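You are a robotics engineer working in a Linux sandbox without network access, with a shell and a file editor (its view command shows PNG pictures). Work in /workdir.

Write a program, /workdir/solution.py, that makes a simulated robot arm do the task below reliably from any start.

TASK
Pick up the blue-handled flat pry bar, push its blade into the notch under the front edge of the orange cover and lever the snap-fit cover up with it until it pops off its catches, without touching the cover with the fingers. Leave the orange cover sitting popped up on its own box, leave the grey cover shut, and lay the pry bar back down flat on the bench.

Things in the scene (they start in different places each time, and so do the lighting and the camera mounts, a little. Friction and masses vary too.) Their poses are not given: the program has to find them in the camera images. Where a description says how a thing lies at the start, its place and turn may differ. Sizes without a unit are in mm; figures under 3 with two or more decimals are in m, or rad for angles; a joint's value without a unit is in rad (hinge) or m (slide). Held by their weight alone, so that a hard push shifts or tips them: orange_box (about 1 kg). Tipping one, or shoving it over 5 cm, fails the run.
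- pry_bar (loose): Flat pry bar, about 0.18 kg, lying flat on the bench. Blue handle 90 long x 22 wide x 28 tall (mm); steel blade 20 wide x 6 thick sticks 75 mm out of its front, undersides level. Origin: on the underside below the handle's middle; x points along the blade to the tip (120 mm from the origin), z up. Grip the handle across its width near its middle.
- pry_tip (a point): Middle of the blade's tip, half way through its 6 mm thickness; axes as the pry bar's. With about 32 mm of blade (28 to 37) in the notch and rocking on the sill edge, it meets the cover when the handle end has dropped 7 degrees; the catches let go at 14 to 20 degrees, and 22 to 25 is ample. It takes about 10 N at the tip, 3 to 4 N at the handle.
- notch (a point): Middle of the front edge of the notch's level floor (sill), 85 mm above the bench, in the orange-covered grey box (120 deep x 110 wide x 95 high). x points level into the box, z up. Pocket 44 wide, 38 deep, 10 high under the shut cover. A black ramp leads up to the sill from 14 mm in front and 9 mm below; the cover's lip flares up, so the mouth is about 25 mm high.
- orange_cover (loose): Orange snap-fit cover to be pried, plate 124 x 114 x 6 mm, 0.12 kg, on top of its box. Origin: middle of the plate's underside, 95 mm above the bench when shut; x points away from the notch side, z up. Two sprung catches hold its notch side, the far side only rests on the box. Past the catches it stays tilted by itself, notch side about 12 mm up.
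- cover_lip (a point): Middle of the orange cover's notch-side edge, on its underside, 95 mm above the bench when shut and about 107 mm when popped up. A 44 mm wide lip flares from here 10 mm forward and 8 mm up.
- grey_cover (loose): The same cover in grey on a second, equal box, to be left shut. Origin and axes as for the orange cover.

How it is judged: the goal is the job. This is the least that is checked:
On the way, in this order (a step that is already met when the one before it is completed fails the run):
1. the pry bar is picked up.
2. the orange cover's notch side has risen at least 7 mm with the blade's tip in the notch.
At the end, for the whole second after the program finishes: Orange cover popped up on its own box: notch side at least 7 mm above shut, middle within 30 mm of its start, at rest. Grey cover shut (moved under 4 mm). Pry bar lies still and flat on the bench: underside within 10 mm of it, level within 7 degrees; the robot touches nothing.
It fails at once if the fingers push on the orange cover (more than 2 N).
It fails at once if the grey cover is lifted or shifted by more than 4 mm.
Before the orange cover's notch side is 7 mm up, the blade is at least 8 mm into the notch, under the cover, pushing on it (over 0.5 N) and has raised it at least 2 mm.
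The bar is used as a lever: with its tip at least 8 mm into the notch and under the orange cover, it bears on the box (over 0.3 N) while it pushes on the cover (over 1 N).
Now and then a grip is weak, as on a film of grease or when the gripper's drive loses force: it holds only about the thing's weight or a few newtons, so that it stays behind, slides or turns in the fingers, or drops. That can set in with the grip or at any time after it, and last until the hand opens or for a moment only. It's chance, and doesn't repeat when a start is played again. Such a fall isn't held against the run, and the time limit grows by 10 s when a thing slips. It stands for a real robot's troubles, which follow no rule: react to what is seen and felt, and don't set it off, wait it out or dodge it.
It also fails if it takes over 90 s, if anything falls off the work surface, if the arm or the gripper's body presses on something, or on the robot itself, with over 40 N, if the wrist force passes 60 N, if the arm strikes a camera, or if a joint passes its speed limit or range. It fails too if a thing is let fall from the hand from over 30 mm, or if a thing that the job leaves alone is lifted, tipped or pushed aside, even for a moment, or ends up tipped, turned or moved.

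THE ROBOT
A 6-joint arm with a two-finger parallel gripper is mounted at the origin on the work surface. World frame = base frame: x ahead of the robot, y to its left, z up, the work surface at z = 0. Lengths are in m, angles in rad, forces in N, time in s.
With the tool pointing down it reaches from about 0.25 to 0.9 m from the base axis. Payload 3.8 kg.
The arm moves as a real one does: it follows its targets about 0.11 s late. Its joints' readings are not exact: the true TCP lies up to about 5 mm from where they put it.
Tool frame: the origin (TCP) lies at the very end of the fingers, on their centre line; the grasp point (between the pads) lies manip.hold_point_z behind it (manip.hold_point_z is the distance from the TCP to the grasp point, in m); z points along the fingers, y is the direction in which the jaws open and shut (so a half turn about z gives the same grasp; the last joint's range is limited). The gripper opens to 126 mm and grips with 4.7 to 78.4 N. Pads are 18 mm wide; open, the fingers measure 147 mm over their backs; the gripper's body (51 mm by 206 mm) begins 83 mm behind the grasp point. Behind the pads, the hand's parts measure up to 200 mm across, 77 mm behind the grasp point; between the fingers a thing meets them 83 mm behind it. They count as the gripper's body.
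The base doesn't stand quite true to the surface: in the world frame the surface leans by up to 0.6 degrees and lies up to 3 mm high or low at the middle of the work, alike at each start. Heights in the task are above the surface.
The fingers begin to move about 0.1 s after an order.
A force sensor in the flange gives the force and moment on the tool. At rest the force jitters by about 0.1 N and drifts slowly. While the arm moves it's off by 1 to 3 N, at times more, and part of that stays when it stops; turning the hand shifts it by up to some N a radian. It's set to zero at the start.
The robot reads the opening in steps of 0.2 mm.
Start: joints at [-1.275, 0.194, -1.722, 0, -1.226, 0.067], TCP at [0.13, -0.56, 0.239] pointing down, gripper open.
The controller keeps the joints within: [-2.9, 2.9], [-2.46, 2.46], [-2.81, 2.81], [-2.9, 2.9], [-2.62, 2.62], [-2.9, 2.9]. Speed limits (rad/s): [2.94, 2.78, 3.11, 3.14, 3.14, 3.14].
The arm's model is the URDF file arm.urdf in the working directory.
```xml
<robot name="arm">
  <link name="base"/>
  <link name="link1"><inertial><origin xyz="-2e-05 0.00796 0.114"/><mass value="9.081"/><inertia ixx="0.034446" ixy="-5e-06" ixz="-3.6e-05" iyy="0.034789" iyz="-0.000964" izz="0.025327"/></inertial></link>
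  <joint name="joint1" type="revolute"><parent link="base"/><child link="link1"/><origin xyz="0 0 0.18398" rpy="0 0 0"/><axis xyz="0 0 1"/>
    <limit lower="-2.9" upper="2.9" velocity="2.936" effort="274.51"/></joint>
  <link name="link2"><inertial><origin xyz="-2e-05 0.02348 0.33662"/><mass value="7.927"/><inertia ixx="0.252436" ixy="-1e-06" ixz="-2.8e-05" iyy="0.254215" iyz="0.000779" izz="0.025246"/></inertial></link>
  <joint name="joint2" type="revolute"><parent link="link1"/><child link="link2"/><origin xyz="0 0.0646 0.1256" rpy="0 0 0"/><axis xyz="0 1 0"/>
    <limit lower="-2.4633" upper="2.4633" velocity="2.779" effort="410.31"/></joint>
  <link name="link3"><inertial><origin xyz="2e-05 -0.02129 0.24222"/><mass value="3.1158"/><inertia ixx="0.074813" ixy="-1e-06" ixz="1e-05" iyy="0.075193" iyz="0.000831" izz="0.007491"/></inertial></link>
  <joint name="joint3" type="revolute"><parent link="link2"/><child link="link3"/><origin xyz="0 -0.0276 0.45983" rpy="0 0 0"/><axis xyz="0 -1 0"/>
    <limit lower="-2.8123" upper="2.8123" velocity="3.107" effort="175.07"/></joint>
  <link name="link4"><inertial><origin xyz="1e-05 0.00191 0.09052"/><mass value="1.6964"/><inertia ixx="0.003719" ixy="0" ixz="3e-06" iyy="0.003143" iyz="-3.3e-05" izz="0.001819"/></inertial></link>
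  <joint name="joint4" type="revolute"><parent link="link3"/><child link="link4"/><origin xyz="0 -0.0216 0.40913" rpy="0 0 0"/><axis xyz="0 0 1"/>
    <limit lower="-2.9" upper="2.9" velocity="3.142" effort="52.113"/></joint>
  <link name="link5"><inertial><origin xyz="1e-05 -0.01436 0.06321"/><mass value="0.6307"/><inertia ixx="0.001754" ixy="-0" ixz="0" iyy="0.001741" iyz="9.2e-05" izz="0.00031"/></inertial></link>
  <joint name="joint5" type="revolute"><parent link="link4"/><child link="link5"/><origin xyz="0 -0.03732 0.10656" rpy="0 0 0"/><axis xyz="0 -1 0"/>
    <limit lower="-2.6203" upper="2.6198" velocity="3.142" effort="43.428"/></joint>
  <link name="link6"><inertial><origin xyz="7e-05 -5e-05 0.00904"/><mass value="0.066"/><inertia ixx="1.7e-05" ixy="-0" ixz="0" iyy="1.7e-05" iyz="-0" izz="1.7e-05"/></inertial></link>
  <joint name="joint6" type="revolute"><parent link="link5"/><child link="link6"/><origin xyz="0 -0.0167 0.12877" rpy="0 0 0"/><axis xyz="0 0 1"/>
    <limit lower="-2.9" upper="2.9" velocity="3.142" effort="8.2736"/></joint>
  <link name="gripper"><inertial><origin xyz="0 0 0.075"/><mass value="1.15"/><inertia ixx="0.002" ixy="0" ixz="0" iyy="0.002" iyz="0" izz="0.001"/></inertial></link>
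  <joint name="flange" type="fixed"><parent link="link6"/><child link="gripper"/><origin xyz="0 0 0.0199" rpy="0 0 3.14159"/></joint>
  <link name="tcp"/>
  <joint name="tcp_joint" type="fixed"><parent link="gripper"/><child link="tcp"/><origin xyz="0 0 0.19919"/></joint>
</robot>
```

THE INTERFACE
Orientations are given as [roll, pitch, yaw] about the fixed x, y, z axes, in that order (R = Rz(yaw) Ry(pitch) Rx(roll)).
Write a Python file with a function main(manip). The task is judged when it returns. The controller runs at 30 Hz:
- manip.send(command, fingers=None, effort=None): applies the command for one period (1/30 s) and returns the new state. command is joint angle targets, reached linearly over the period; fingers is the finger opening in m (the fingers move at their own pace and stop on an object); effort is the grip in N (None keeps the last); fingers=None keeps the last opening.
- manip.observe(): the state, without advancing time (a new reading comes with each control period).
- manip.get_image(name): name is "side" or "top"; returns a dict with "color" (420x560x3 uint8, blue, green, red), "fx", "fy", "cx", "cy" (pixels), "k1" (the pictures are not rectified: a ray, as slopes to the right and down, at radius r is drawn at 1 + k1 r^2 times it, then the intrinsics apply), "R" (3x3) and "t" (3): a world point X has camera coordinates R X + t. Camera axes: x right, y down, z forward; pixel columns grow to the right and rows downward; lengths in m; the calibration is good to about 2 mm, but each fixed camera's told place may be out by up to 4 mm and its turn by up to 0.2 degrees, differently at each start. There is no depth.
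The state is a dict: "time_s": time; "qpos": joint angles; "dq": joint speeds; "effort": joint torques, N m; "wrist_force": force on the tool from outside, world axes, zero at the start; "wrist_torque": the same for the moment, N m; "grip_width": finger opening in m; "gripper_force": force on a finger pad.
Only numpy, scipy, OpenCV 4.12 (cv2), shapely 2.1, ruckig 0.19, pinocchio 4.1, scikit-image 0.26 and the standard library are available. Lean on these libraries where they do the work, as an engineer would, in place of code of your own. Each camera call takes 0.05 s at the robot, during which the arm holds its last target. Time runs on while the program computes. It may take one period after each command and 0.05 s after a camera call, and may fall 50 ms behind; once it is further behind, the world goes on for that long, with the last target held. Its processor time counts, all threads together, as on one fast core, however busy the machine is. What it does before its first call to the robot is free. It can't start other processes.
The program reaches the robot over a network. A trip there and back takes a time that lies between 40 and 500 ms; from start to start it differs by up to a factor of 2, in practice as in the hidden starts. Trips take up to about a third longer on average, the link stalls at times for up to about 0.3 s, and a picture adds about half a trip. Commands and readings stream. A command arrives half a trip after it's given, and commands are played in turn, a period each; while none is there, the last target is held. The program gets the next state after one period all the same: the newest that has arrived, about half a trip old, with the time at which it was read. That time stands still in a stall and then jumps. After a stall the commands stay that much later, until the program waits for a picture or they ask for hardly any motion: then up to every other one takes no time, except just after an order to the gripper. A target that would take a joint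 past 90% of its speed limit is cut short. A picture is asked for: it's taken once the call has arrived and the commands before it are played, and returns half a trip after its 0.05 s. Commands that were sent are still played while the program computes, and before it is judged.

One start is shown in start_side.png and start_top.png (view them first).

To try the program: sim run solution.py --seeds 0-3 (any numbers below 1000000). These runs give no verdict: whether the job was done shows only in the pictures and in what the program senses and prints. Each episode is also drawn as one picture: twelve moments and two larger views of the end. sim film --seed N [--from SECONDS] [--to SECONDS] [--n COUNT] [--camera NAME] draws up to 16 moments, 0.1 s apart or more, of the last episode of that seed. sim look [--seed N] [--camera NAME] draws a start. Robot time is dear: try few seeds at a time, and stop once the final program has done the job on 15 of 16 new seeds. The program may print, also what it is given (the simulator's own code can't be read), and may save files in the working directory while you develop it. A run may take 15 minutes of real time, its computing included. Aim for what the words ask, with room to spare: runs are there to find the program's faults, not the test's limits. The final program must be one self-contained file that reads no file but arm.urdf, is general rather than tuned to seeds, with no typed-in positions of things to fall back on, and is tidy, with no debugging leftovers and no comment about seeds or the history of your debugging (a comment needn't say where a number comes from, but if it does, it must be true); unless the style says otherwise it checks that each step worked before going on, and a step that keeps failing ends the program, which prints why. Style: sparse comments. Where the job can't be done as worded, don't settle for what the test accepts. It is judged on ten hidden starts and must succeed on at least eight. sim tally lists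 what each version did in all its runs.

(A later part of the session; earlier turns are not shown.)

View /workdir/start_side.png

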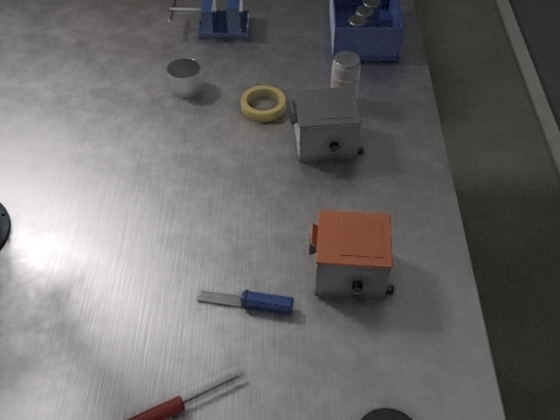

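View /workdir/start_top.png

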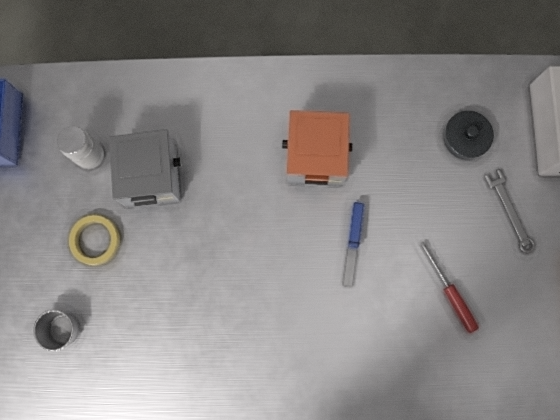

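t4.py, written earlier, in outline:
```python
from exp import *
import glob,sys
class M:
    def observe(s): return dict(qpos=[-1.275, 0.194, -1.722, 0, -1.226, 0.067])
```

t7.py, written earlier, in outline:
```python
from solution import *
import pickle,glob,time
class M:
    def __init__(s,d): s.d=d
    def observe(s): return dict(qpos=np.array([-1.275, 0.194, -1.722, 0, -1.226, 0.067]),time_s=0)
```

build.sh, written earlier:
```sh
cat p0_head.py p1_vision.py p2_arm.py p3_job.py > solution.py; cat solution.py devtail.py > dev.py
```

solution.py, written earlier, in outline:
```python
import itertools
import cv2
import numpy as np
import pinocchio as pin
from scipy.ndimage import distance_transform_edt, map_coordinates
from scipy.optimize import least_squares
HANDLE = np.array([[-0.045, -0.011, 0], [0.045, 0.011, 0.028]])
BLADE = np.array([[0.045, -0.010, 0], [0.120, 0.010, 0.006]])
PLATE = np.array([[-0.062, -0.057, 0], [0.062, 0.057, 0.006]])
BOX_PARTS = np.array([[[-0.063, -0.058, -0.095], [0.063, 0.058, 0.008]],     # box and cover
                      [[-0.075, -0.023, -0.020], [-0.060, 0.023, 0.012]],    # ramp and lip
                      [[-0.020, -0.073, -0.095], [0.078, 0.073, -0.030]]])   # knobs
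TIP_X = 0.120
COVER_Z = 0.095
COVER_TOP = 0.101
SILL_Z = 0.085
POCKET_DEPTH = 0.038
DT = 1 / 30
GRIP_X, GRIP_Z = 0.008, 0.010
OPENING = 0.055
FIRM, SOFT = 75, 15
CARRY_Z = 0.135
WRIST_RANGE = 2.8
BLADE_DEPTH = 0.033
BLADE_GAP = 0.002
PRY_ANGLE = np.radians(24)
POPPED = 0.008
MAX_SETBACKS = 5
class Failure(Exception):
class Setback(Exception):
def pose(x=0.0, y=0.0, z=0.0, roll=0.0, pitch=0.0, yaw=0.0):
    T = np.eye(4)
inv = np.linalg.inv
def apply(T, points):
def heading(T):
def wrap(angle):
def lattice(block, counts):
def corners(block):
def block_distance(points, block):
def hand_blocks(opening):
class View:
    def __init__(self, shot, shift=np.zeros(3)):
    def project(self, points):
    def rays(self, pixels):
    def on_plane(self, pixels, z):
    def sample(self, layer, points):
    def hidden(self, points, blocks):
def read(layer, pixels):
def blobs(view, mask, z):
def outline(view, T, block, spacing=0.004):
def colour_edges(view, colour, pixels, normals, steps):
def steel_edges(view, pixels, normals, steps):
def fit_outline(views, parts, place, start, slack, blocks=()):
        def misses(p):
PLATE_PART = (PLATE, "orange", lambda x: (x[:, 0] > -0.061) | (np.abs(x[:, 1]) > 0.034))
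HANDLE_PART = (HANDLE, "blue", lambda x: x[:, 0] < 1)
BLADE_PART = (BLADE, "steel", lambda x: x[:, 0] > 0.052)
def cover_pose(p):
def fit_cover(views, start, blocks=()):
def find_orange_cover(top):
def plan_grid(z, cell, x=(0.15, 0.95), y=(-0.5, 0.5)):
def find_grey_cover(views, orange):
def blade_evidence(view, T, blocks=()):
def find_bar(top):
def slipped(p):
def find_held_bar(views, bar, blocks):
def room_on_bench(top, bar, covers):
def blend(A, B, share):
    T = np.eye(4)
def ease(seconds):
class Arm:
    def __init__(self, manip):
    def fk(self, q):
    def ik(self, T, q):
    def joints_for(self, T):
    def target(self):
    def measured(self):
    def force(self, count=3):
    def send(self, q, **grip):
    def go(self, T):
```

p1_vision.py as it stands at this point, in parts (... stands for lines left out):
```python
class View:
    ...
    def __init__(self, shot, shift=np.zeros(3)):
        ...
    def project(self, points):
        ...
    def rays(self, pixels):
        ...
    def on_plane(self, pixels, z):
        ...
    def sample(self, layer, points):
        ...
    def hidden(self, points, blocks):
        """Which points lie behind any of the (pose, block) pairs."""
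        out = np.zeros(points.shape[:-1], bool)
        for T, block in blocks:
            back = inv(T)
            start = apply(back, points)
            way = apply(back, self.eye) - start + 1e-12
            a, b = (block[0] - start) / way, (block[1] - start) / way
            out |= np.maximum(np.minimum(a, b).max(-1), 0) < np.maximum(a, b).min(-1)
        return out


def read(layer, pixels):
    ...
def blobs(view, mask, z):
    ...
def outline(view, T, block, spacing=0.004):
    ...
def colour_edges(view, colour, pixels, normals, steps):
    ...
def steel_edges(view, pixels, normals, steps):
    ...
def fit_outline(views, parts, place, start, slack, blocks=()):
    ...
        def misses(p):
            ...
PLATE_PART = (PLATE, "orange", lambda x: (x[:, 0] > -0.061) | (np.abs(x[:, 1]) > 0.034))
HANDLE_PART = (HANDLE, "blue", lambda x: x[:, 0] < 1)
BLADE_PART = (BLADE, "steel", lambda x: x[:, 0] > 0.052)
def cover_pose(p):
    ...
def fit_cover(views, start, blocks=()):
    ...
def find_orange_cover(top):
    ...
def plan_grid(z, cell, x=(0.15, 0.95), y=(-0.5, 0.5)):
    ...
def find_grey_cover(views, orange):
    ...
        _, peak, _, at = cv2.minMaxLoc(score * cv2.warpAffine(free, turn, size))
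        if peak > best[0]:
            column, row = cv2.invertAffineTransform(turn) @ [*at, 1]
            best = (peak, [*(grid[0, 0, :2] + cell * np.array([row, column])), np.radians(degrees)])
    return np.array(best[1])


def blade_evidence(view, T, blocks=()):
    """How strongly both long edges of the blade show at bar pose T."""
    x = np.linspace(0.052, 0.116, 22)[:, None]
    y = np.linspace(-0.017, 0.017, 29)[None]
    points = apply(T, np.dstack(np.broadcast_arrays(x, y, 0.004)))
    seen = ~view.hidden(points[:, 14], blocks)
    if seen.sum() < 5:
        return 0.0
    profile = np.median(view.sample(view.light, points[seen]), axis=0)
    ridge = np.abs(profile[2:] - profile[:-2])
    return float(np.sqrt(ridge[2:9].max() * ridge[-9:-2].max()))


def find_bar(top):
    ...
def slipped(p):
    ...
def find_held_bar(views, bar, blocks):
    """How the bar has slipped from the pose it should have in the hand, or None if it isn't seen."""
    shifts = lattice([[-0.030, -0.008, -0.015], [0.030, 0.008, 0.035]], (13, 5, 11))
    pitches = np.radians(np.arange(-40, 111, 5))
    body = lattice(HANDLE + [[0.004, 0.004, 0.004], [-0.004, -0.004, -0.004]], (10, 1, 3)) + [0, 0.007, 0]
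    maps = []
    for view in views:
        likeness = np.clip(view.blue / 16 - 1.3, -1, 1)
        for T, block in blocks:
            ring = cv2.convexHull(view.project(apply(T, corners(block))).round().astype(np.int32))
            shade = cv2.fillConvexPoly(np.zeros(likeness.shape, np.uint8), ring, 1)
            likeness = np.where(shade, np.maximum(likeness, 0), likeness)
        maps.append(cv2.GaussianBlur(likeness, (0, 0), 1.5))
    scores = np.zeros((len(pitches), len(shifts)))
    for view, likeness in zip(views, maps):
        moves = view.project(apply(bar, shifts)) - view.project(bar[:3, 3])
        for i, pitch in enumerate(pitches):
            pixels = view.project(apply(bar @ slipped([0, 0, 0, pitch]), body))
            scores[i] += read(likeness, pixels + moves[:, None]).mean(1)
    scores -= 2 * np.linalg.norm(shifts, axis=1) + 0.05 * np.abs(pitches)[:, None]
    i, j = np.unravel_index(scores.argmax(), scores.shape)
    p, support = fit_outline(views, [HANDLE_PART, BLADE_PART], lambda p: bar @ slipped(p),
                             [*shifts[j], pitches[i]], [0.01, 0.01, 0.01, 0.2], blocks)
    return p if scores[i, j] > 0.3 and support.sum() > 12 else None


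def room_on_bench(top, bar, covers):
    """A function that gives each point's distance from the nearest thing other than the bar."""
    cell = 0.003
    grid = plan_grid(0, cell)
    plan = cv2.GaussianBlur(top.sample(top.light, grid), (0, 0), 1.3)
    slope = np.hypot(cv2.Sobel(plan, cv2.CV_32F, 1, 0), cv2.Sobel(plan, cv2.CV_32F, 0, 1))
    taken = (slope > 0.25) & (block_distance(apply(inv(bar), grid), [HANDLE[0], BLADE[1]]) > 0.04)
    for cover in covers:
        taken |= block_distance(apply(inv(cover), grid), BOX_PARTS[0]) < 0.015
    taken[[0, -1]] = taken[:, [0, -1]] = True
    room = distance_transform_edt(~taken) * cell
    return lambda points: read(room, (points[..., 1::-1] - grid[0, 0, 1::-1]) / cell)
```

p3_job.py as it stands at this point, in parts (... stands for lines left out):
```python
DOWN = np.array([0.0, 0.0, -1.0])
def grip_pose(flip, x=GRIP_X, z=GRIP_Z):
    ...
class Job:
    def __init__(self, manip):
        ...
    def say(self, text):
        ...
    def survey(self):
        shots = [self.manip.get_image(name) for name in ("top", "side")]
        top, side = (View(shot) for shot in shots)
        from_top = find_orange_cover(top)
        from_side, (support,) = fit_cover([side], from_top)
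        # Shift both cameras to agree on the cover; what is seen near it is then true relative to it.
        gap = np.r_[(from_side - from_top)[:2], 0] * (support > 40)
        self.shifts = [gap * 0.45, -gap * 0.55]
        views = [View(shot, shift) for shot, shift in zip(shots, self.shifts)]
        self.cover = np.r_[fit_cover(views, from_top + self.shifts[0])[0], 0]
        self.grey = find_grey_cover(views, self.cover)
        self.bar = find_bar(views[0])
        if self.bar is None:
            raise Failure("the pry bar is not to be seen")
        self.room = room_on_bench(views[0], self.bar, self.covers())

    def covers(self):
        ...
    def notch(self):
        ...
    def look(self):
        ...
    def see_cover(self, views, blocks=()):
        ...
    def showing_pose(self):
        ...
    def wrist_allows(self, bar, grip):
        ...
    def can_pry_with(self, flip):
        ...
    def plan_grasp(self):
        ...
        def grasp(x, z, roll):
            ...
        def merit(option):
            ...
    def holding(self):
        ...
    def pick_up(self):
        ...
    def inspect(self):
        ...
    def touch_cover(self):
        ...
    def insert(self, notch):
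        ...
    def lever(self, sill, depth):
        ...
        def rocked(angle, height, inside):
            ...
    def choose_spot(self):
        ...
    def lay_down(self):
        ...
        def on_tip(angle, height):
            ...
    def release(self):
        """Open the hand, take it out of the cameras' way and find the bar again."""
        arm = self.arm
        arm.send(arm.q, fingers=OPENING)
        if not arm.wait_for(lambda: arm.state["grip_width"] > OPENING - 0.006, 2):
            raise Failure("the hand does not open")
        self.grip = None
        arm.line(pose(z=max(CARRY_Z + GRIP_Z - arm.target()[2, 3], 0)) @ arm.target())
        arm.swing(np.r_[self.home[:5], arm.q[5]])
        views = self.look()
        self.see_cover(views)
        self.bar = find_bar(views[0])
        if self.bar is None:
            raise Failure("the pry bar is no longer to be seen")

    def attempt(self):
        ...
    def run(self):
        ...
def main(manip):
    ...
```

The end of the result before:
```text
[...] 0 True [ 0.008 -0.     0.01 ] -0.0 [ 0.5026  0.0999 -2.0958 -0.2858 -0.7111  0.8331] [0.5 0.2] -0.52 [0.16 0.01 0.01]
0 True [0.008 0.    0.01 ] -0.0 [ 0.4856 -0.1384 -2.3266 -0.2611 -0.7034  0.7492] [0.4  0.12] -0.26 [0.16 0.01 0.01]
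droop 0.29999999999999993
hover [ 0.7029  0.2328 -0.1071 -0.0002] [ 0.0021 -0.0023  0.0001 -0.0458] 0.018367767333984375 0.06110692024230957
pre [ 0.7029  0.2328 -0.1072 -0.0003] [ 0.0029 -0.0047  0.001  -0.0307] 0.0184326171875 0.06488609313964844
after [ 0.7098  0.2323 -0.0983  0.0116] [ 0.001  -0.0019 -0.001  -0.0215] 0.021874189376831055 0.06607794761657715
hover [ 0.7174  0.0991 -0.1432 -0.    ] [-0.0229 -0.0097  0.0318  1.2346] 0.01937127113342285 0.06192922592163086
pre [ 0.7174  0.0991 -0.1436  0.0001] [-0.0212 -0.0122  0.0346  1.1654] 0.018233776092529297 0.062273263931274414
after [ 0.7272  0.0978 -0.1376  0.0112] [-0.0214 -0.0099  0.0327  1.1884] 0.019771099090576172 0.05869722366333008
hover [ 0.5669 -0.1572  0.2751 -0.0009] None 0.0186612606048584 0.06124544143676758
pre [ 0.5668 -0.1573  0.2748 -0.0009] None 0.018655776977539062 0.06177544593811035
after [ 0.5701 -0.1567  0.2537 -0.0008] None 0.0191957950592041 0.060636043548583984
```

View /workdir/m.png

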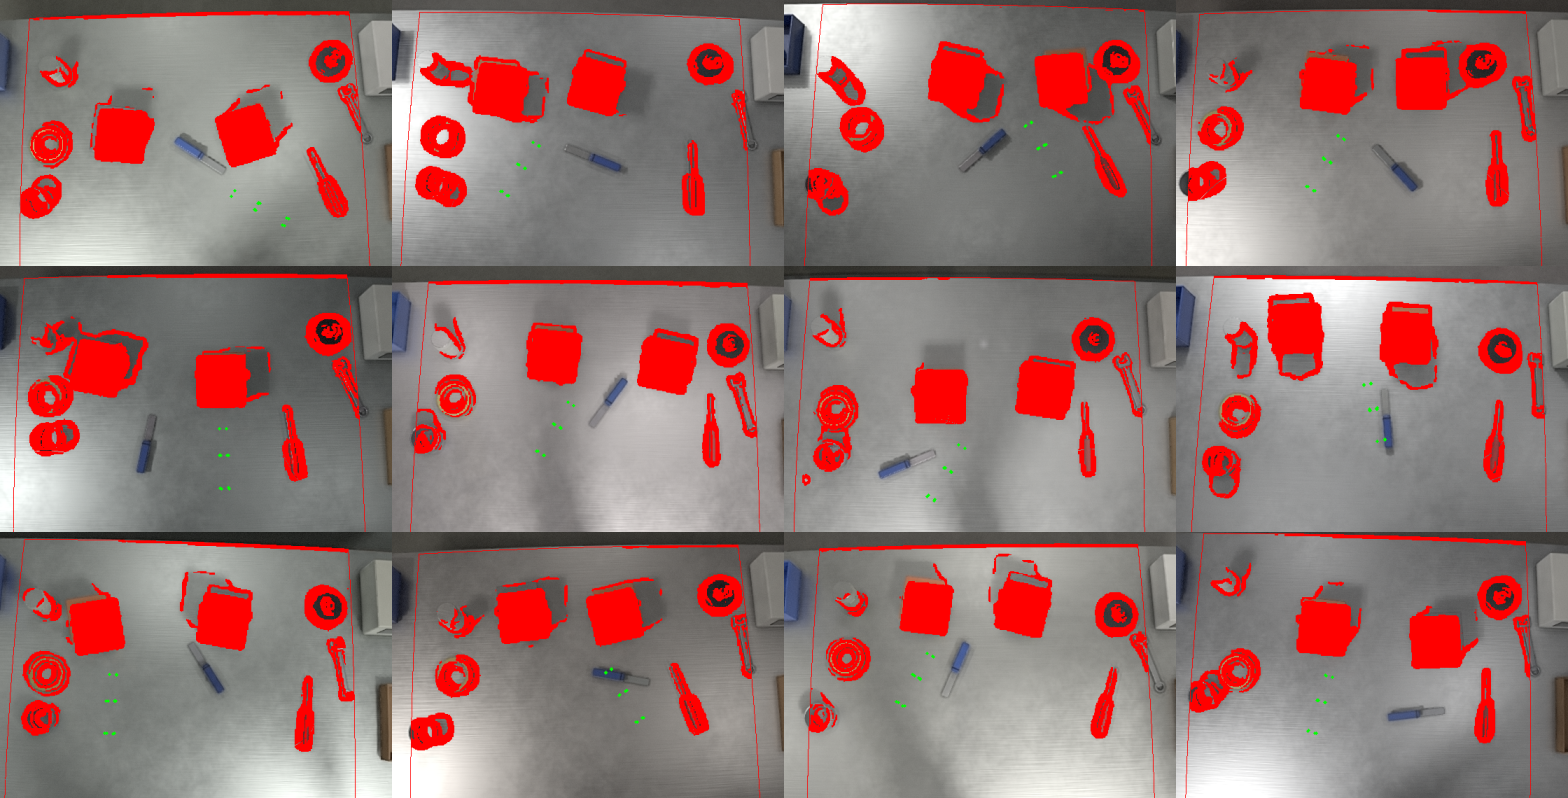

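```bash
cd /workdir; python3 - <<'E'
s=open('p1_vision.py').read()
s=s.replace('''        for T, block in blocks:
            ring = cv2.convexHull''','''        for index, (T, block) in enumerate(blocks):
            ring = cv2.convexHull''').replace("np.where(shade, np.maximum(likeness, 0), likeness)","np.where(shade, np.maximum(likeness, 0) * (index > 0), likeness)").replace("view.blue / 16 - 1.3","view.blue / 16 - 1.5")
open('p1_vision.py','w').write(s)
E
sh build.sh; python3 t7.py | tail -9; sim run dev.py --seeds 0-3
```

```text
hover [ 0.7029  0.2328 -0.1071 -0.0002] [ 0.0021 -0.0023  0.0001 -0.0458] 0.018504858016967773 0.06266331672668457
pre [ 0.7029  0.2328 -0.1072 -0.0003] [ 0.0029 -0.0047  0.001  -0.0307] 0.017861366271972656 0.0616755485534668
after [ 0.7098  0.2323 -0.0983  0.0116] [-0.0276 -0.0197  0.0367  1.4126] 0.01966547966003418 0.06390905380249023
hover [ 0.7174  0.0991 -0.1432 -0.    ] [-0.0229 -0.0097  0.0318  1.2346] 0.019738197326660156 0.06507635116577148
pre [ 0.7174  0.0991 -0.1436  0.0001] [-0.0212 -0.0122  0.0346  1.1654] 0.02033090591430664 0.06509804725646973
after [ 0.7272  0.0978 -0.1376  0.0112] [-0.0243 -0.0089  0.0316  1.2474] 0.022278785705566406 0.06556916236877441
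hover [ 0.5669 -0.1572  0.2751 -0.0009] None 0.021403074264526367 0.06463408470153809
pre [ 0.5668 -0.1573  0.2748 -0.0009] None 0.020041465759277344 0.0647730827331543
after [ 0.5701 -0.1567  0.2537 -0.0008] None 0.021343469619750977 0.06404471397399902
seed 0: ran (39.76 s, 0.33 s of it while the program computed)
  peaks (forces smoothed over 0.04 s; joint_speed as a share of its limit): {'wrist_N': 15.39, 'joint_speed': 0.71}
  printed:
    data/r_1799214264450069804.pkl
      8.6 s  bar in hand off by [-0.7 -0.7 -0.8] mm, 0.2 deg; cover 0.3 mm up
     13.4 s  cover felt 0.6 mm from where it was seen
     22.8 s  levered to 24 deg with up to 4.8 N
     26.6 s  bar in hand off by [-0.9 -1.6 -2.3] mm, 0.5 deg; cover 11.5 mm up
     37.5 s  done: cover 11.6 mm up, bar on the bench
seed 1: stopped at 90.00 s: out of time (90.0 s, 0.49 s of it while the program computed)
  peaks (forces smoothed over 0.04 s; joint_speed as a share of its limit): {'wrist_N': 22.77, 'joint_speed': 0.72}
  printed:
    data/r_1799214264439921674.pkl
      9.9 s  bar in hand off by [ 7.1  5.8 -1.7] mm, -10.4 deg; cover -0.9 mm up
      9.9 s  the bar has slipped in the hand
     27.4 s  bar in hand off by [-6.1  4.6 -4.9] mm, -24.4 deg; cover -0.8 mm up
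     27.4 s  the bar has slipped in the hand
     45.2 s  bar in hand off by [-6.   5.  -5.1] mm, -23.4 deg; cover -0.8 mm up
     45.2 s  the bar has slipped in the hand
     62.9 s  bar in hand off by [-4.8  4.3 -1.9] mm, -20.6 deg; cover -0.8 mm up
     62.9 s  the bar has slipped in the hand
     80.7 s  bar in hand off by [-4.9  4.4 -6. ] mm, -26.0 deg; cover -0.8 mm up
     80.7 s  the bar has slipped in the hand
seed 2: ran (39.68 s, 0.32 s of it while the program computed)
  peaks (forces smoothed over 0.04 s; joint_speed as a share of its limit): {'wrist_N': 8.11, 'joint_speed': 0.7}
  printed:
    data/r_1799214264478054782.pkl
      9.0 s  bar in hand off by [-0.9  0.3 -3.3] mm, -1.0 deg; cover -0.2 mm up
     13.6 s  cover felt 0.7 mm from where it was seen
     22.8 s  levered to 24 deg with up to 9.0 N
     26.7 s  bar in hand off by [-1.1 -0.2 -5.2] mm, -0.8 deg; cover 11.4 mm up
     37.3 s  done: cover 11.3 mm up, bar on the bench
seed 3: ran (53.51 s, 0.35 s of it while the program computed)
  peaks (forces smoothed over 0.04 s; joint_speed as a share of its limit): {'wrist_N': 3.71, 'joint_speed': 0.71}
  printed:
    data/r_1799214264603690635.pkl
      8.8 s  the bar is not seen in the hand
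     25.6 s  bar in hand off by [ 0.3 -0.9 -0. ] mm, -0.7 deg; cover 0.1 mm up
     29.9 s  cover felt 1.3 mm from where it was seen
     39.0 s  levered to 24 deg with up to 3.3 N
     42.6 s  bar in hand off by [-0.2 -1.2 -0.7] mm, -0.7 deg; cover 11.8 mm up
     51.5 s  done: cover 11.6 mm up, bar on the bench
seed 0 drawn, picture: /workdir/pics/film_19_0.png
seed 1 drawn, picture: /workdir/pics/film_19_1.png
seed 2 drawn, picture: /workdir/pics/film_19_2.png
seed 3 drawn, picture: /workdir/pics/film_19_3.png
4 run
```

```bash
cd /workdir; cat > t8.py <<'E'
from solution import *
import pickle,glob,sys
from t4 import plot
from t7 import M
np.set_printoptions(precision=4,suppress=True,linewidth=200)
a=Arm(M(None))
def draw(im,v,T,b,c,s=1):
    P=v.project(apply(T,corners(b)))*s+(s-1)/2
    for i in range(8):
        for j in (1,2,4):
            if not i&j: cv2.line(im,tuple((P[i]*16).astype(int).tolist()),tuple((P[i|j]*16).astype(int).tolist()),c,1,cv2.LINE_AA,4)
def cases(files):
  for f in files:
    d=pickle.load(open(f,'rb'));S=d['shots']
    for k in range(2,len(S)-1,2):
        i=S[k][1];tool=a.fk(d['h'][i-1]['qpos'])
        if tool[2,2]<-.99: continue
        yield f,d,[View(S[k+n][2],d['shifts'][n]) for n in(0,1)],[S[k+n][2]['color'] for n in(0,1)],tool
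if __name__=='__main__':
  files=sorted(glob.glob('data/r_*'))[-int(sys.argv[1]):] if sys.argv[1].isdigit() else sys.argv[1:]
  tiles=[];last=None;cnt=0
  for f,d,V,I,tool in cases(files):
    cnt=cnt+1 if f==last else 0;last=f
    if cnt>1: continue
    bl=[(tool,b) for b in hand_blocks(.022)];B=tool@inv(grip_pose(d['flip']));p=find_held_bar(V,B,bl);print(f,p);col=[]
    for v,im in zip(V,I):
        im=cv2.resize(im,None,fx=3,fy=3,interpolation=cv2.INTER_CUBIC);im=(255*(im/255)**.7).astype('u1');raw=im.copy()
        draw(im,v,tool,bl[0][1],(255,255,0),3)
        for b in (HANDLE,BLADE): draw(im,v,B@slipped(p) if p is not None else B,b,(0,255,0) if p is not None else (0,0,255),3)
        for x in(raw,im): col.append(cv2.getRectSubPix(x,(400,400) if 0 else (380,380),tuple((v.project(apply(B,[.035,0,.01]))*3).round().tolist())))
    tiles.append(cv2.resize(np.vstack(col),None,fx=.65,fy=.65,interpolation=cv2.INTER_AREA))
  while len(tiles)%8: tiles.append(tiles[0]*0)
  cv2.imwrite('m2.png',np.vstack([np.hstack(tiles[i:i+8]) for i in range(0,len(tiles),8)]))
  ims=[]
  for f in files[:5]:
    d=pickle.load(open(f,'rb'));h=d['h'];R=d['N'][:3,:3]
    print(f,[(k,round(h[min(i,len(h)-1)]['time_s'],1)) for k,i in d['marks']])
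    ims.append(plot([('F',[s['wrist_force']@R for s in h]),('T',[np.clip(s['wrist_torque']@R,-1.5,1.5) for s in h]),('grip',[[s['grip_width']*1e3,s['gripper_force']] for s in h])],d['marks'],H=130))
  cv2.imwrite('m.png',np.vstack(ims))
E
python3 t8.py 4
```

View /workdir/m2.png

View /workdir/m.png

```text
data/r_1799214264439921674.pkl [ 0.0071  0.0058 -0.0017 -0.1816]
data/r_1799214264439921674.pkl [-0.0061  0.0046 -0.0049 -0.4263]
data/r_1799214264450069804.pkl [-0.0007 -0.0007 -0.0008  0.0032]
data/r_1799214264450069804.pkl [-0.0009 -0.0016 -0.0023  0.0081]
data/r_1799214264478054782.pkl [-0.0009  0.0003 -0.0033 -0.0183]
data/r_1799214264478054782.pkl [-0.0011 -0.0002 -0.0052 -0.0148]
data/r_1799214264603690635.pkl None
data/r_1799214264603690635.pkl [ 0.0003 -0.0009 -0.     -0.0125]
data/r_1799214264439921674.pkl [('pick_up', 0.8), ('inspect', 6.7), ('lay_down', 10.7), ('release', 16.8), ('pick_up', 20.7), ('inspect', 26.0), ('lay_down', 28.2), ('release', 34.2), ('pick_up', 38.5), ('inspect', 43.9), ('lay_down', 46.0), ('release', 52.0), ('pick_up', 56.2), ('inspect', 61.5), ('lay_down', 63.7), ('release', 69.6), ('pick_up', 73.9), ('inspect', 79.3), ('lay_down', 81.5), ('release', 87.5)]
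data/r_1799214264450069804.pkl [('pick_up', 0.9), ('inspect', 6.6), ('touch_cover', 9.6), ('insert', 13.4), ('lever', 19.2), ('inspect', 25.1), ('lay_down', 27.6), ('release', 33.5)]
data/r_1799214264478054782.pkl [('pick_up', 0.9), ('inspect', 6.6), ('touch_cover', 9.9), ('insert', 13.7), ('lever', 19.4), ('inspect', 25.1), ('lay_down', 27.5), ('release', 33.3)]
data/r_1799214264603690635.pkl [('pick_up', 0.8), ('inspect', 6.9), ('lay_down', 9.6), ('release', 14.9), ('pick_up', 18.9), ('inspect', 24.2), ('touch_cover', 26.4), ('insert', 29.9), ('lever', 35.6), ('inspect', 41.2), ('lay_down', 43.4), ('release', 48.4)]
```

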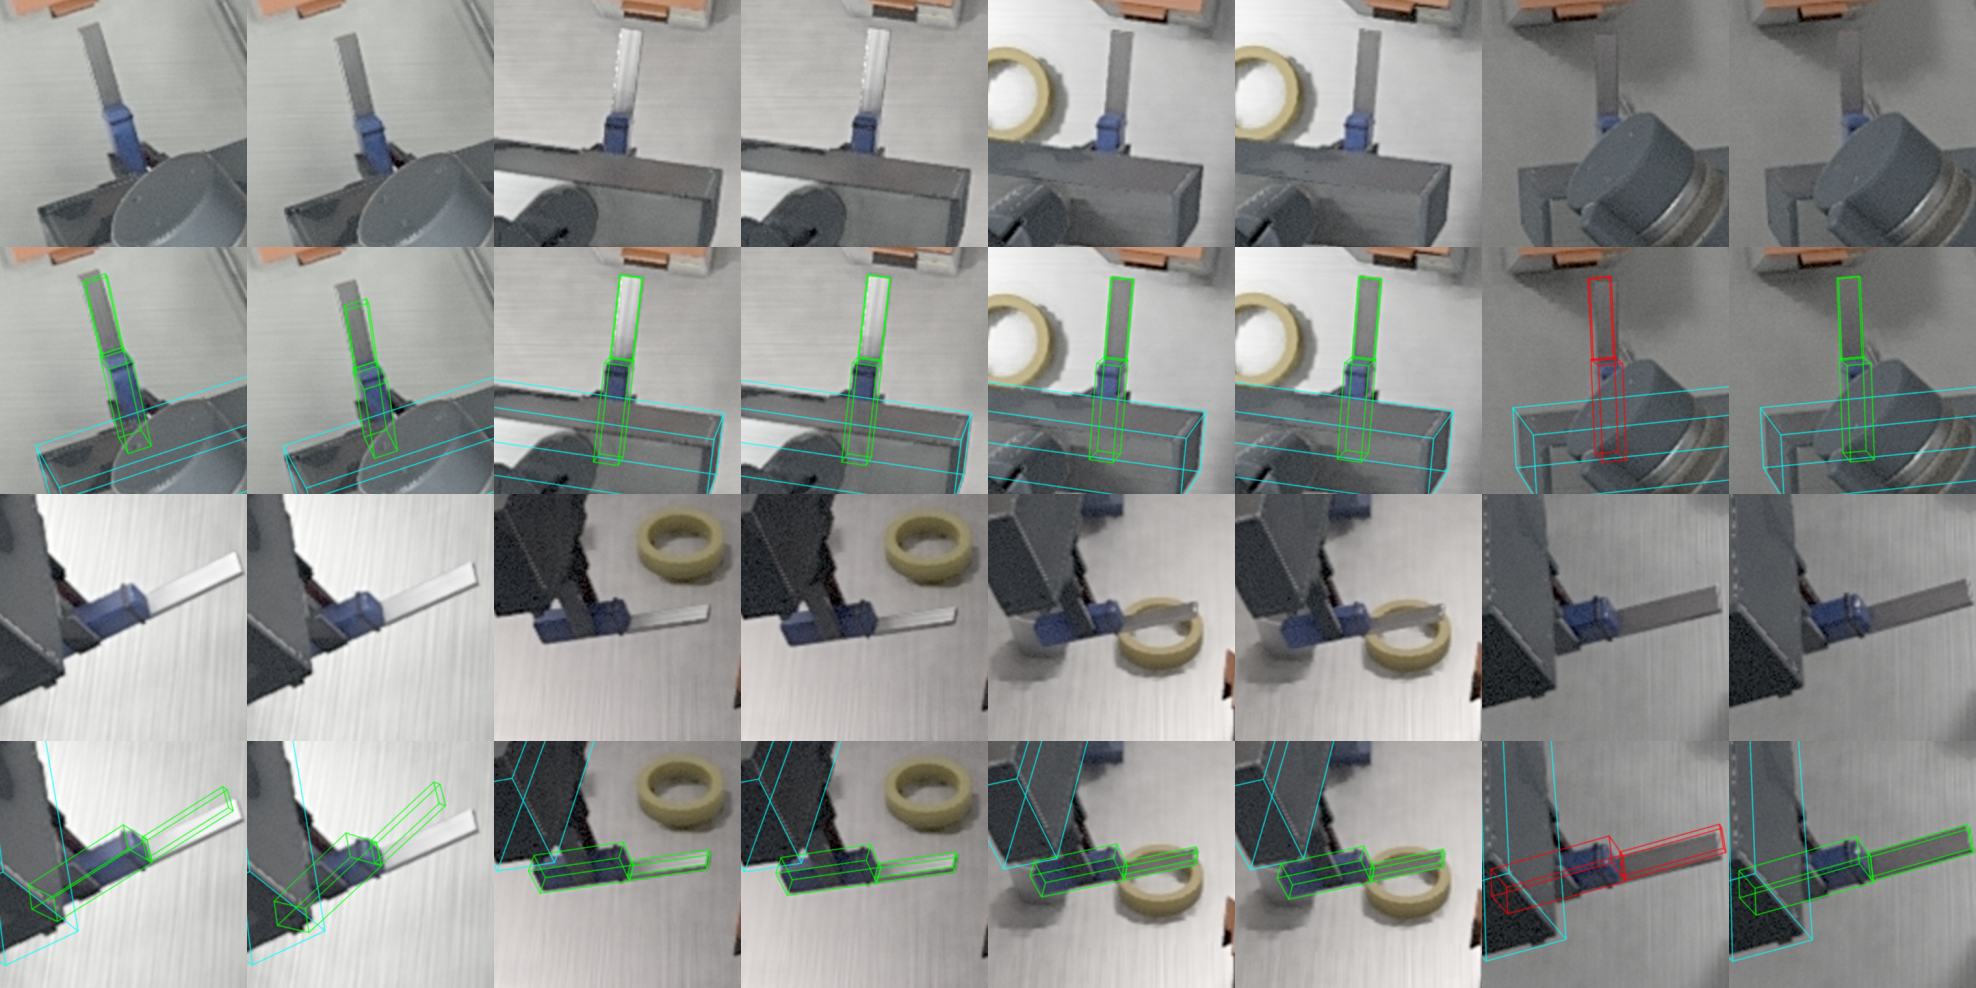

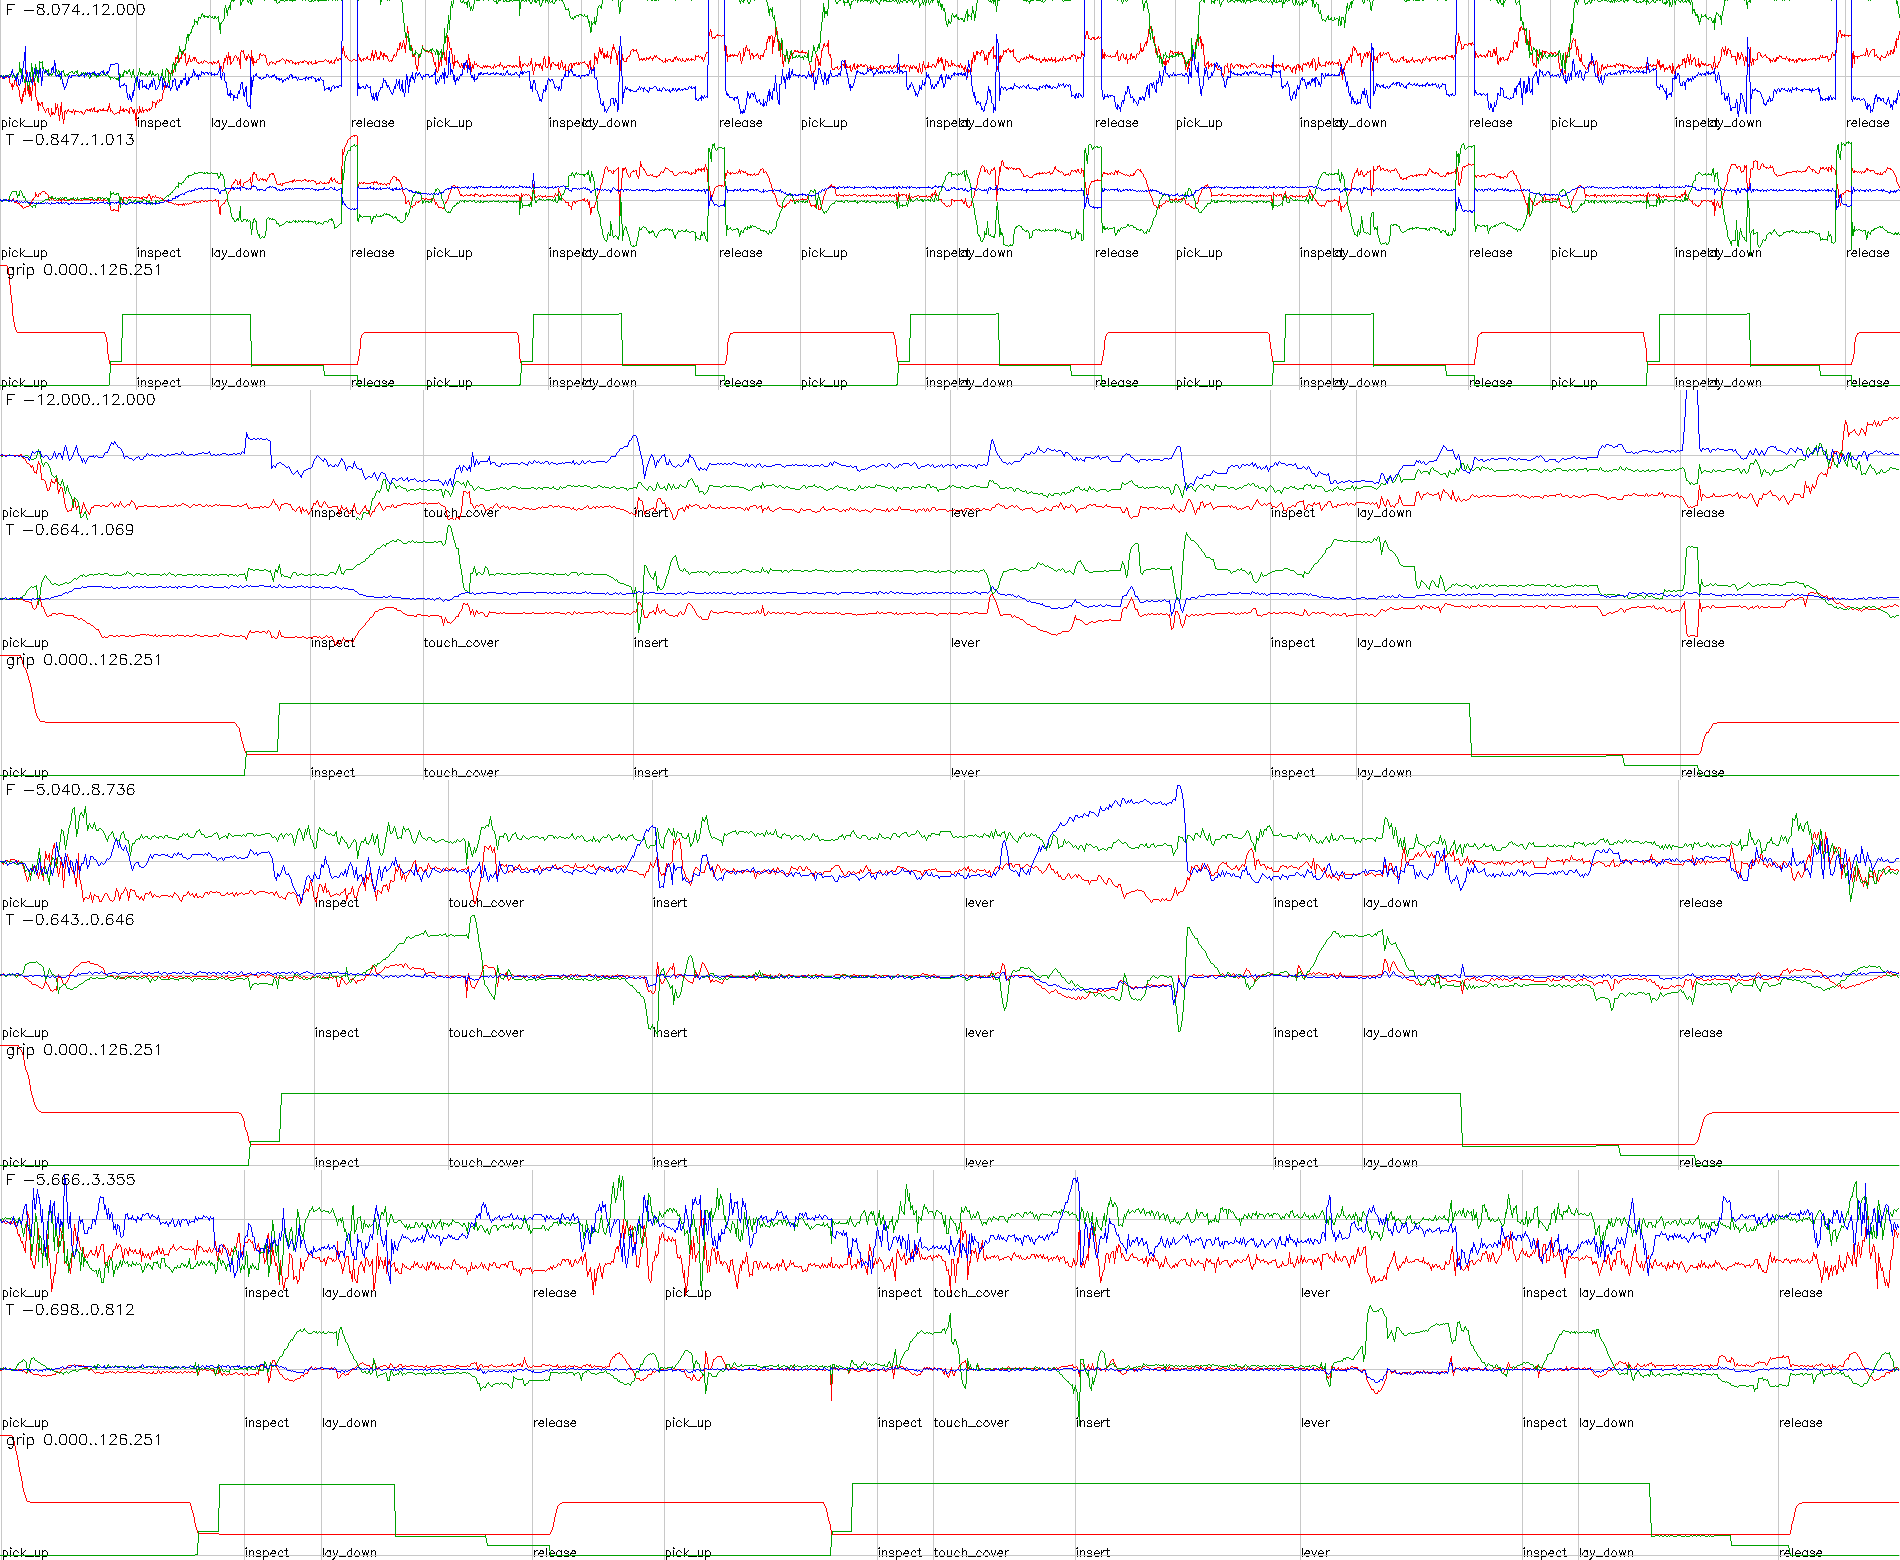

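```bash
cd /workdir; python3 - <<'E'
s=open('p1_vision.py').read()
a=s.index('def blade_evidence');b=s.index('def room_on_bench')
s=s[:a]+'''def blade_evidence(views, T, blocks=()):
    """How well the blade's outline shows at bar pose T, from 0 to 1 for each view."""
    total = 0.0
    for view in views:
        points, normals = outline(view, T, BLADE)
        world = apply(T, points)
        slope, _ = steel_edges(view, view.project(world), normals, np.arange(-1.5, 1.6, 0.5))
        shown = np.minimum(slope.max(1) / 0.04, 1)
        shown[view.hidden(world, blocks)] = 0.3
        total += shown[points[:, 0] > 0.052].mean()
    return total


def lying(x, y, yaw, turns=0):
    """The bar on the bench, rolled over by so many quarter turns."""
    return pose(x, y, (0.014, 0.011)[turns % 2], roll=turns * np.pi / 2, yaw=yaw) @ pose(z=-0.014)


def find_bar(views, turns=(0,)):
    """The bar's pose on the bench and its quarter turns of roll, or None."""
    top = views[0]
    mask = cv2.morphologyEx(top.is_blue.astype(np.uint8), cv2.MORPH_CLOSE, np.ones((3, 3)))
    found = []
    for ring in blobs(top, mask, 0.018):
        centre, size, angle = cv2.minAreaRect(ring)
        if not (0.06 < max(size) < 0.115 and 0.014 < min(size) < 0.045):
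            continue
        yaw = np.radians(angle) + (size[1] > size[0]) * np.pi / 2
        for turn, way in itertools.product(turns, (yaw, yaw + np.pi)):
            def place(p):
                return lying(*p, turn)
            p, support = fit_outline([top], [HANDLE_PART], place, [*centre, way], [0.02, 0.02, 0.3])
            if support[0] > 20:
                p, _ = fit_outline([top], [HANDLE_PART, BLADE_PART], place, p, [0.002, 0.002, 0.03])
                merit = blade_evidence(views + [top], place(p)) + support[0] / 50 + 0.2 * (turn == 0)
                found.append((merit, place(p), turn))
    return max(found, key=lambda f: f[0])[1:] if found else None


def find_bar_in_notch(views, notch):
    """The bar's pose if it hangs by its blade from the notch, else None."""
    def place(p):
        return notch @ pose(y=p[1], pitch=-p[3], yaw=p[2]) @ pose(p[0] - TIP_X)

    fits = [fit_outline(views, [HANDLE_PART], place, [depth, 0, 0, 0.004 / depth], [0.01, 0.01, 0.1, 0.1])
            for depth in (0.034, 0.024, 0.016)]
    p, support = max(fits, key=lambda fit: fit[1].sum())
    return place(p) if support.min() > 25 else None


def slipped(p):
    """The bar's shift (x, y, z) and pitch about the grip."""
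    return pose(GRIP_X + p[0], p[1], 0.019 + p[2], pitch=p[3]) @ pose(-GRIP_X, 0, -0.019)


def find_held_bar(views, bar, blocks):
    """How the bar has slipped from the pose it should have in the hand, or None if it isn't seen."""
    core = lattice([[-0.04, 0, 0.005], [0.04, 0, 0.023]], (10, 1, 3))
    maps = []
    for view in views:
        body = cv2.convexHull(view.project(apply(blocks[0][0], corners(blocks[0][1]))).astype(np.int32))
        likeness = cv2.fillConvexPoly(np.clip(view.blue / 16 - 1.2, -1, 1), body, 0)
        maps.append(cv2.GaussianBlur(likeness, (0, 0), 1.5))

    def refine(start):
        p, support = fit_outline(views, [HANDLE_PART, BLADE_PART], lambda p: bar @ slipped(p), start,
                                 [0.01, 0.01, 0.01, 0.2], blocks)
        return blade_evidence(views, bar @ slipped(p), blocks) + min(support.sum() / 40, 1), p

    def guess(pitch):
        shifts = lattice([[-0.028, -0.008, -0.016], [0.028, 0.008, 0.032]], (15, 5, 13))
        points = apply(bar @ slipped([0, 0, 0, pitch]), core) + (shifts @ bar[:3, :3].T)[:, None]
        score = sum(view.sample(likeness, points).mean(1) for view, likeness in zip(views, maps))
        return [*shifts[(score - 4 * np.linalg.norm(shifts, axis=1)).argmax()], pitch]

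    fits = [refine(np.zeros(4)), refine(guess(0))]
    if max(merit for merit, _ in fits) < 2.5:
        fits += [refine(guess(pitch)) for pitch in np.radians(np.arange(-36, 109, 8))]
    merit, p = max(fits, key=lambda fit: fit[0])
    DEBUG.append(sorted([(round(m, 2), round(np.degrees(q[3]))) for m, q in fits])[::-1])
    return p if merit > 1.5 else None


DEBUG = []


'''+s[b:]
open('p1_vision.py','w').write(s)
s=open('p3_job.py').read()
s=s.replace('''        self.bar = find_bar(views[0])
        if self.bar is None:
            raise Failure("the pry bar is not to be seen")
''','''        found = find_bar(views)
        if found is None:
            raise Failure("the pry bar is not to be seen")
        self.bar, self.turns = found
''')
open('p3_job.py','w').write(s)
E
sh build.sh; cat > t9.py <<'E'
from t8 import *
import solution,time
for f,d,V,I,tool in cases(sorted(glob.glob('data/r_*'))):
    bl=[(tool,b) for b in hand_blocks(.022)];B=tool@inv(grip_pose(d['flip']));t0=time.time();p=find_held_bar(V,B,bl);print(f[-10:],p,DEBUG[-1][:5],round(time.time()-t0,2))
    if len(sys.argv)>1:
      for s in ([.01,0,-.005,.3],[-.012,0,.01,1.0],[0,0,.015,-.25]):
        B2=B@slipped(p)@inv(slipped(s));t0=time.time();q=find_held_bar(V,B2,bl);print('      ',None if q is None else q-s,DEBUG[-1][:4],round(time.time()-t0,2))
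from t7 import Job
for f in sorted(glob.glob('data/g_*')):
    d=pickle.load(open(f,'rb'));j=Job(M(d));V=[View(d[n],sh) for n,sh in zip(('top','side'),j.shifts)];t0=time.time()
    B,t=find_bar(V,(0,1,2,3));print(t,(inv(j.bar)@B)[:3,3],round(heading(B),2),round(time.time()-t0,2),find_bar_in_notch(V,j.notch()),np.array([blade_evidence(V+V[:1],lying(*B[:2,3],heading(B)+k*np.pi,t)) for k in(0,1) for t in range(4)]).round(2))
E
python3 t9.py 1
```

```text
921674.pkl [0.0093 0.0052 0.002  0.0053] [(np.float64(2.95), 0), (np.float64(2.95), 0)] 0.05
       [-0.0001 -0.     -0.0001 -0.0014] [(np.float64(2.95), 17), (np.float64(2.28), 9)] 0.05
       [-0.0002  0.     -0.0002 -0.003 ] [(np.float64(2.95), 57), (np.float64(2.95), 57), (np.float64(2.95), 57), (np.float64(2.95), 57)] 0.52
       [ 0.0001  0.     -0.0002 -0.0035] [(np.float64(2.95), -13), (np.float64(2.95), -14), (np.float64(2.95), -14), (np.float64(2.95), -14)] 0.52
921674.pkl [-0.0011  0.0018  0.0025  0.013 ] [(np.float64(2.92), 1), (np.float64(2.92), 1)] 0.05
       [-0.0002  0.0001 -0.0006 -0.0147] [(np.float64(2.89), 16), (np.float64(2.07), 2)] 0.05
       [-0.0003 -0.     -0.0002 -0.0045] [(np.float64(2.92), 58), (np.float64(2.92), 58), (np.float64(2.92), 57), (np.float64(2.92), 57)] 0.52
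       [-0.     -0.      0.0005  0.0081] [(np.float64(2.92), -14), (np.float64(2.14), -13)] 0.05
921674.pkl [-0.0003  0.0019  0.0033  0.0148] [(np.float64(2.92), 1), (np.float64(2.92), 1)] 0.04
       [-0.0004  0.0001 -0.0008 -0.0182] [(np.float64(2.89), 16), (np.float64(2.17), 1)] 0.05
       [-0.0004 -0.     -0.0002 -0.0064] [(np.float64(2.92), 57), (np.float64(2.92), 57), (np.float64(2.92), 57), (np.float64(2.91), 58)] 0.54
       [-0.0001 -0.      0.0003  0.0057] [(np.float64(2.92), -14), (np.float64(2.11), -15)] 0.04
921674.pkl [-0.0002  0.002   0.0034  0.0141] [(np.float64(2.91), 1), (np.float64(2.91), 1)] 0.04
       [-0.0003  0.0001 -0.0007 -0.0172] [(np.float64(2.89), 16), (np.float64(2.18), 1)] 0.05
       [ 0.     -0.      0.      0.0008] [(np.float64(2.91), 58), (np.float64(2.91), 57), (np.float64(2.91), 57), (np.float64(2.91), 57)] 0.53
       [-0.0001 -0.0001  0.0002  0.0084] [(np.float64(2.91), -14), (np.float64(2.08), -15)] 0.05
921674.pkl [-0.0003  0.002   0.0033  0.0136] [(np.float64(2.92), 1), (np.float64(2.92), 1)] 0.04
       [-0.0003  0.0001 -0.0006 -0.0165] [(np.float64(2.89), 16), (np.float64(2.12), 1)] 0.05
       [-0.0004  0.     -0.0002 -0.0056] [(np.float64(2.92), 58), (np.float64(2.92), 57), (np.float64(2.92), 57), (np.float64(2.92), 57)] 0.55
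       [-0.0001 -0.0001  0.0002  0.0083] [(np.float64(2.92), -14), (np.float64(2.14), -16)] 0.05
069804.pkl [-0.0009 -0.0007 -0.0009  0.0069] [(np.float64(2.89), 0), (np.float64(2.88), 0)] 0.05
       [ 0.0002 -0.0001  0.0001 -0.0047] [(np.float64(2.89), 18), (np.float64(2.89), 17), (np.float64(2.54), 22), (np.float64(2.49), 5)] 0.56
       [-0.0003  0.0001  0.      0.0053] [(np.float64(2.89), 60), (np.float64(2.89), 58), (np.float64(2.89), 57), (np.float64(2.73), 55)] 0.57
       [ 0.     -0.0001  0.0002 -0.0039] [(np.float64(2.89), -15), (np.float64(2.88), -14), (np.float64(2.48), -27), (np.float64(2.45), 0)] 0.55
069804.pkl [-0.0009 -0.0016 -0.0023  0.0082] [(np.float64(2.88), 0), (np.float64(2.88), 0)] 0.05
       [ 0.     -0.      0.0001 -0.0004] [(np.float64(2.88), 18), (np.float64(2.88), 18), (np.float64(2.88), 17), (np.float64(2.49), 6)] 0.56
       [ 0.     -0.      0.     -0.0005] [(np.float64(2.88), 59), (np.float64(2.88), 58), (np.float64(2.88), 57), (np.float64(2.47), 46)] 0.55
       [-0.     -0.      0.0001 -0.0004] [(np.float64(2.88), -14), (np.float64(2.88), -14), (np.float64(2.81), -11), (np.float64(2.48), -26)] 0.55
054782.pkl [-0.001   0.0004 -0.0034 -0.0154] [(np.float64(2.98), -1), (np.float64(2.98), -1)] 0.05
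       [ 0.0035 -0.0036  0.0053 -0.1312] [(np.float64(2.56), 10), (np.float64(2.54), 9)] 0.05
       [ 0.0001 -0.0001  0.     -0.0028] [(np.float64(2.99), 57), (np.float64(2.98), 57), (np.float64(2.85), 72), (np.float64(2.85), 54)] 0.57
       [ 0.0022  0.0079 -0.0167  0.2686] [(np.float64(2.96), 1), (np.float64(2.71), -1)] 0.05
054782.pkl [-0.0011 -0.0001 -0.0051 -0.0107] [(np.float64(2.98), -1), (np.float64(2.98), -1)] 0.04
       [ 0.0032 -0.0033  0.0048 -0.1244] [(np.float64(2.6), 10), (np.float64(2.54), 9)] 0.05
       [ 0.      0.     -0.      0.0002] [(np.float64(2.98), 57), (np.float64(2.98), 57), (np.float64(2.88), 73), (np.float64(2.86), 75)] 0.54
       [ 0.0033  0.0076 -0.0152  0.2791] [(np.float64(2.84), 2), (np.float64(2.78), -1)] 0.05
690635.pkl [-0.0027 -0.0045  0.0037  0.041 ] [(np.float64(2.7), 2), (np.float64(2.7), 2)] 0.05
       [ 0.0001 -0.      0.0001  0.0016] [(np.float64(2.72), 17), (np.float64(2.7), 17), (np.float64(2.7), 17), (np.float64(2.68), 18)] 0.55
       [ 0.0002 -0.     -0.      0.0016] [(np.float64(2.75), 57), (np.float64(2.7), 57), (np.float64(2.7), 57), (np.float64(2.65), 58)] 0.55
       [ 0.0002 -0.      0.0005  0.0042] [(np.float64(2.73), -14), (np.float64(1.89), -13)] 0.05
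690635.pkl [ 0.0003 -0.0009 -0.0001 -0.0137] [(np.float64(2.84), -1), (np.float64(2.84), -1)] 0.04
       [ 0.0015 -0.      0.0002  0.0074] [(np.float64(2.85), 18), (np.float64(2.84), 20), (np.float64(2.84), 17), (np.float64(2.84), 17)] 0.54
       [-0.0006  0.0001 -0.0005 -0.0109] [(np.float64(2.84), 57), (np.float64(2.84), 57), (np.float64(2.84), 57), (np.float64(2.84), 57)] 0.55
       [ 0.0001 -0.      0.0002  0.0014] [(np.float64(2.84), -14), (np.float64(1.79), -2)] 0.05
690635.pkl [-0.0002 -0.0012 -0.0007 -0.0129] [(np.float64(2.85), -1), (np.float64(2.85), -1)] 0.05
       [-0.0002 -0.     -0.0006 -0.0088] [(np.float64(2.85), 17), (np.float64(2.85), 17), (np.float64(2.85), 17), (np.float64(2.85), 17)] 0.58
       [ 0.     -0.     -0.      0.0003] [(np.float64(2.85), 57), (np.float64(2.85), 57), (np.float64(2.85), 57), (np.float64(2.83), 58)] 0.54
       [ 0.0002 -0.      0.0001 -0.0002] [(np.float64(2.84), -14), (np.float64(1.8), 0)] 0.05
0 [ 0. -0.  0.] -2.17 0.12 None [2.42 2.32 2.05 2.   0.4  0.44 0.46 0.32]
0 [0. 0. 0.] 1.21 0.13 None [2.65 2.34 1.82 1.98 0.77 0.85 0.7  0.74]
0 [-0.  0.  0.] 2.33 0.12 None [2.62 2.6  2.54 2.25 0.37 0.42 0.41 0.37]
0 [0. 0. 0.] 0.72 0.12 None [2.92 2.17 2.19 2.44 0.26 0.27 0.26 0.22]
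0 [-0.  0.  0.] -0.21 0.13 None [2.81 1.59 2.18 2.79 0.37 0.28 0.28 0.39]
0 [ 0. -0.  0.] 2.52 0.12 None [2.72 2.1  1.99 1.92 0.49 0.55 0.62 0.65]
0 [0. 0. 0.] -1.16 0.11 None [2.95 2.65 2.76 2.64 0.43 0.33 0.29 0.36]
0 [ 0. -0.  0.] 0.09 0.12 None [2.6  1.56 1.69 2.09 0.65 0.75 0.79 0.65]
0 [0. 0. 0.] 0.58 0.12 None [2.92 2.29 2.   2.1  0.22 0.26 0.27 0.32]
0 [-0.  0.  0.] -1.79 0.12 None [2.98 2.65 2.6  2.47 0.56 0.54 0.5  0.54]
0 [0. 0. 0.] 2.74 0.12 None [2.72 2.28 2.09 2.   0.23 0.23 0.19 0.2 ]
0 [-0.  0.  0.] -1.44 0.12 None [2.88 2.62 2.77 2.31 0.54 0.39 0.4  0.46]
```

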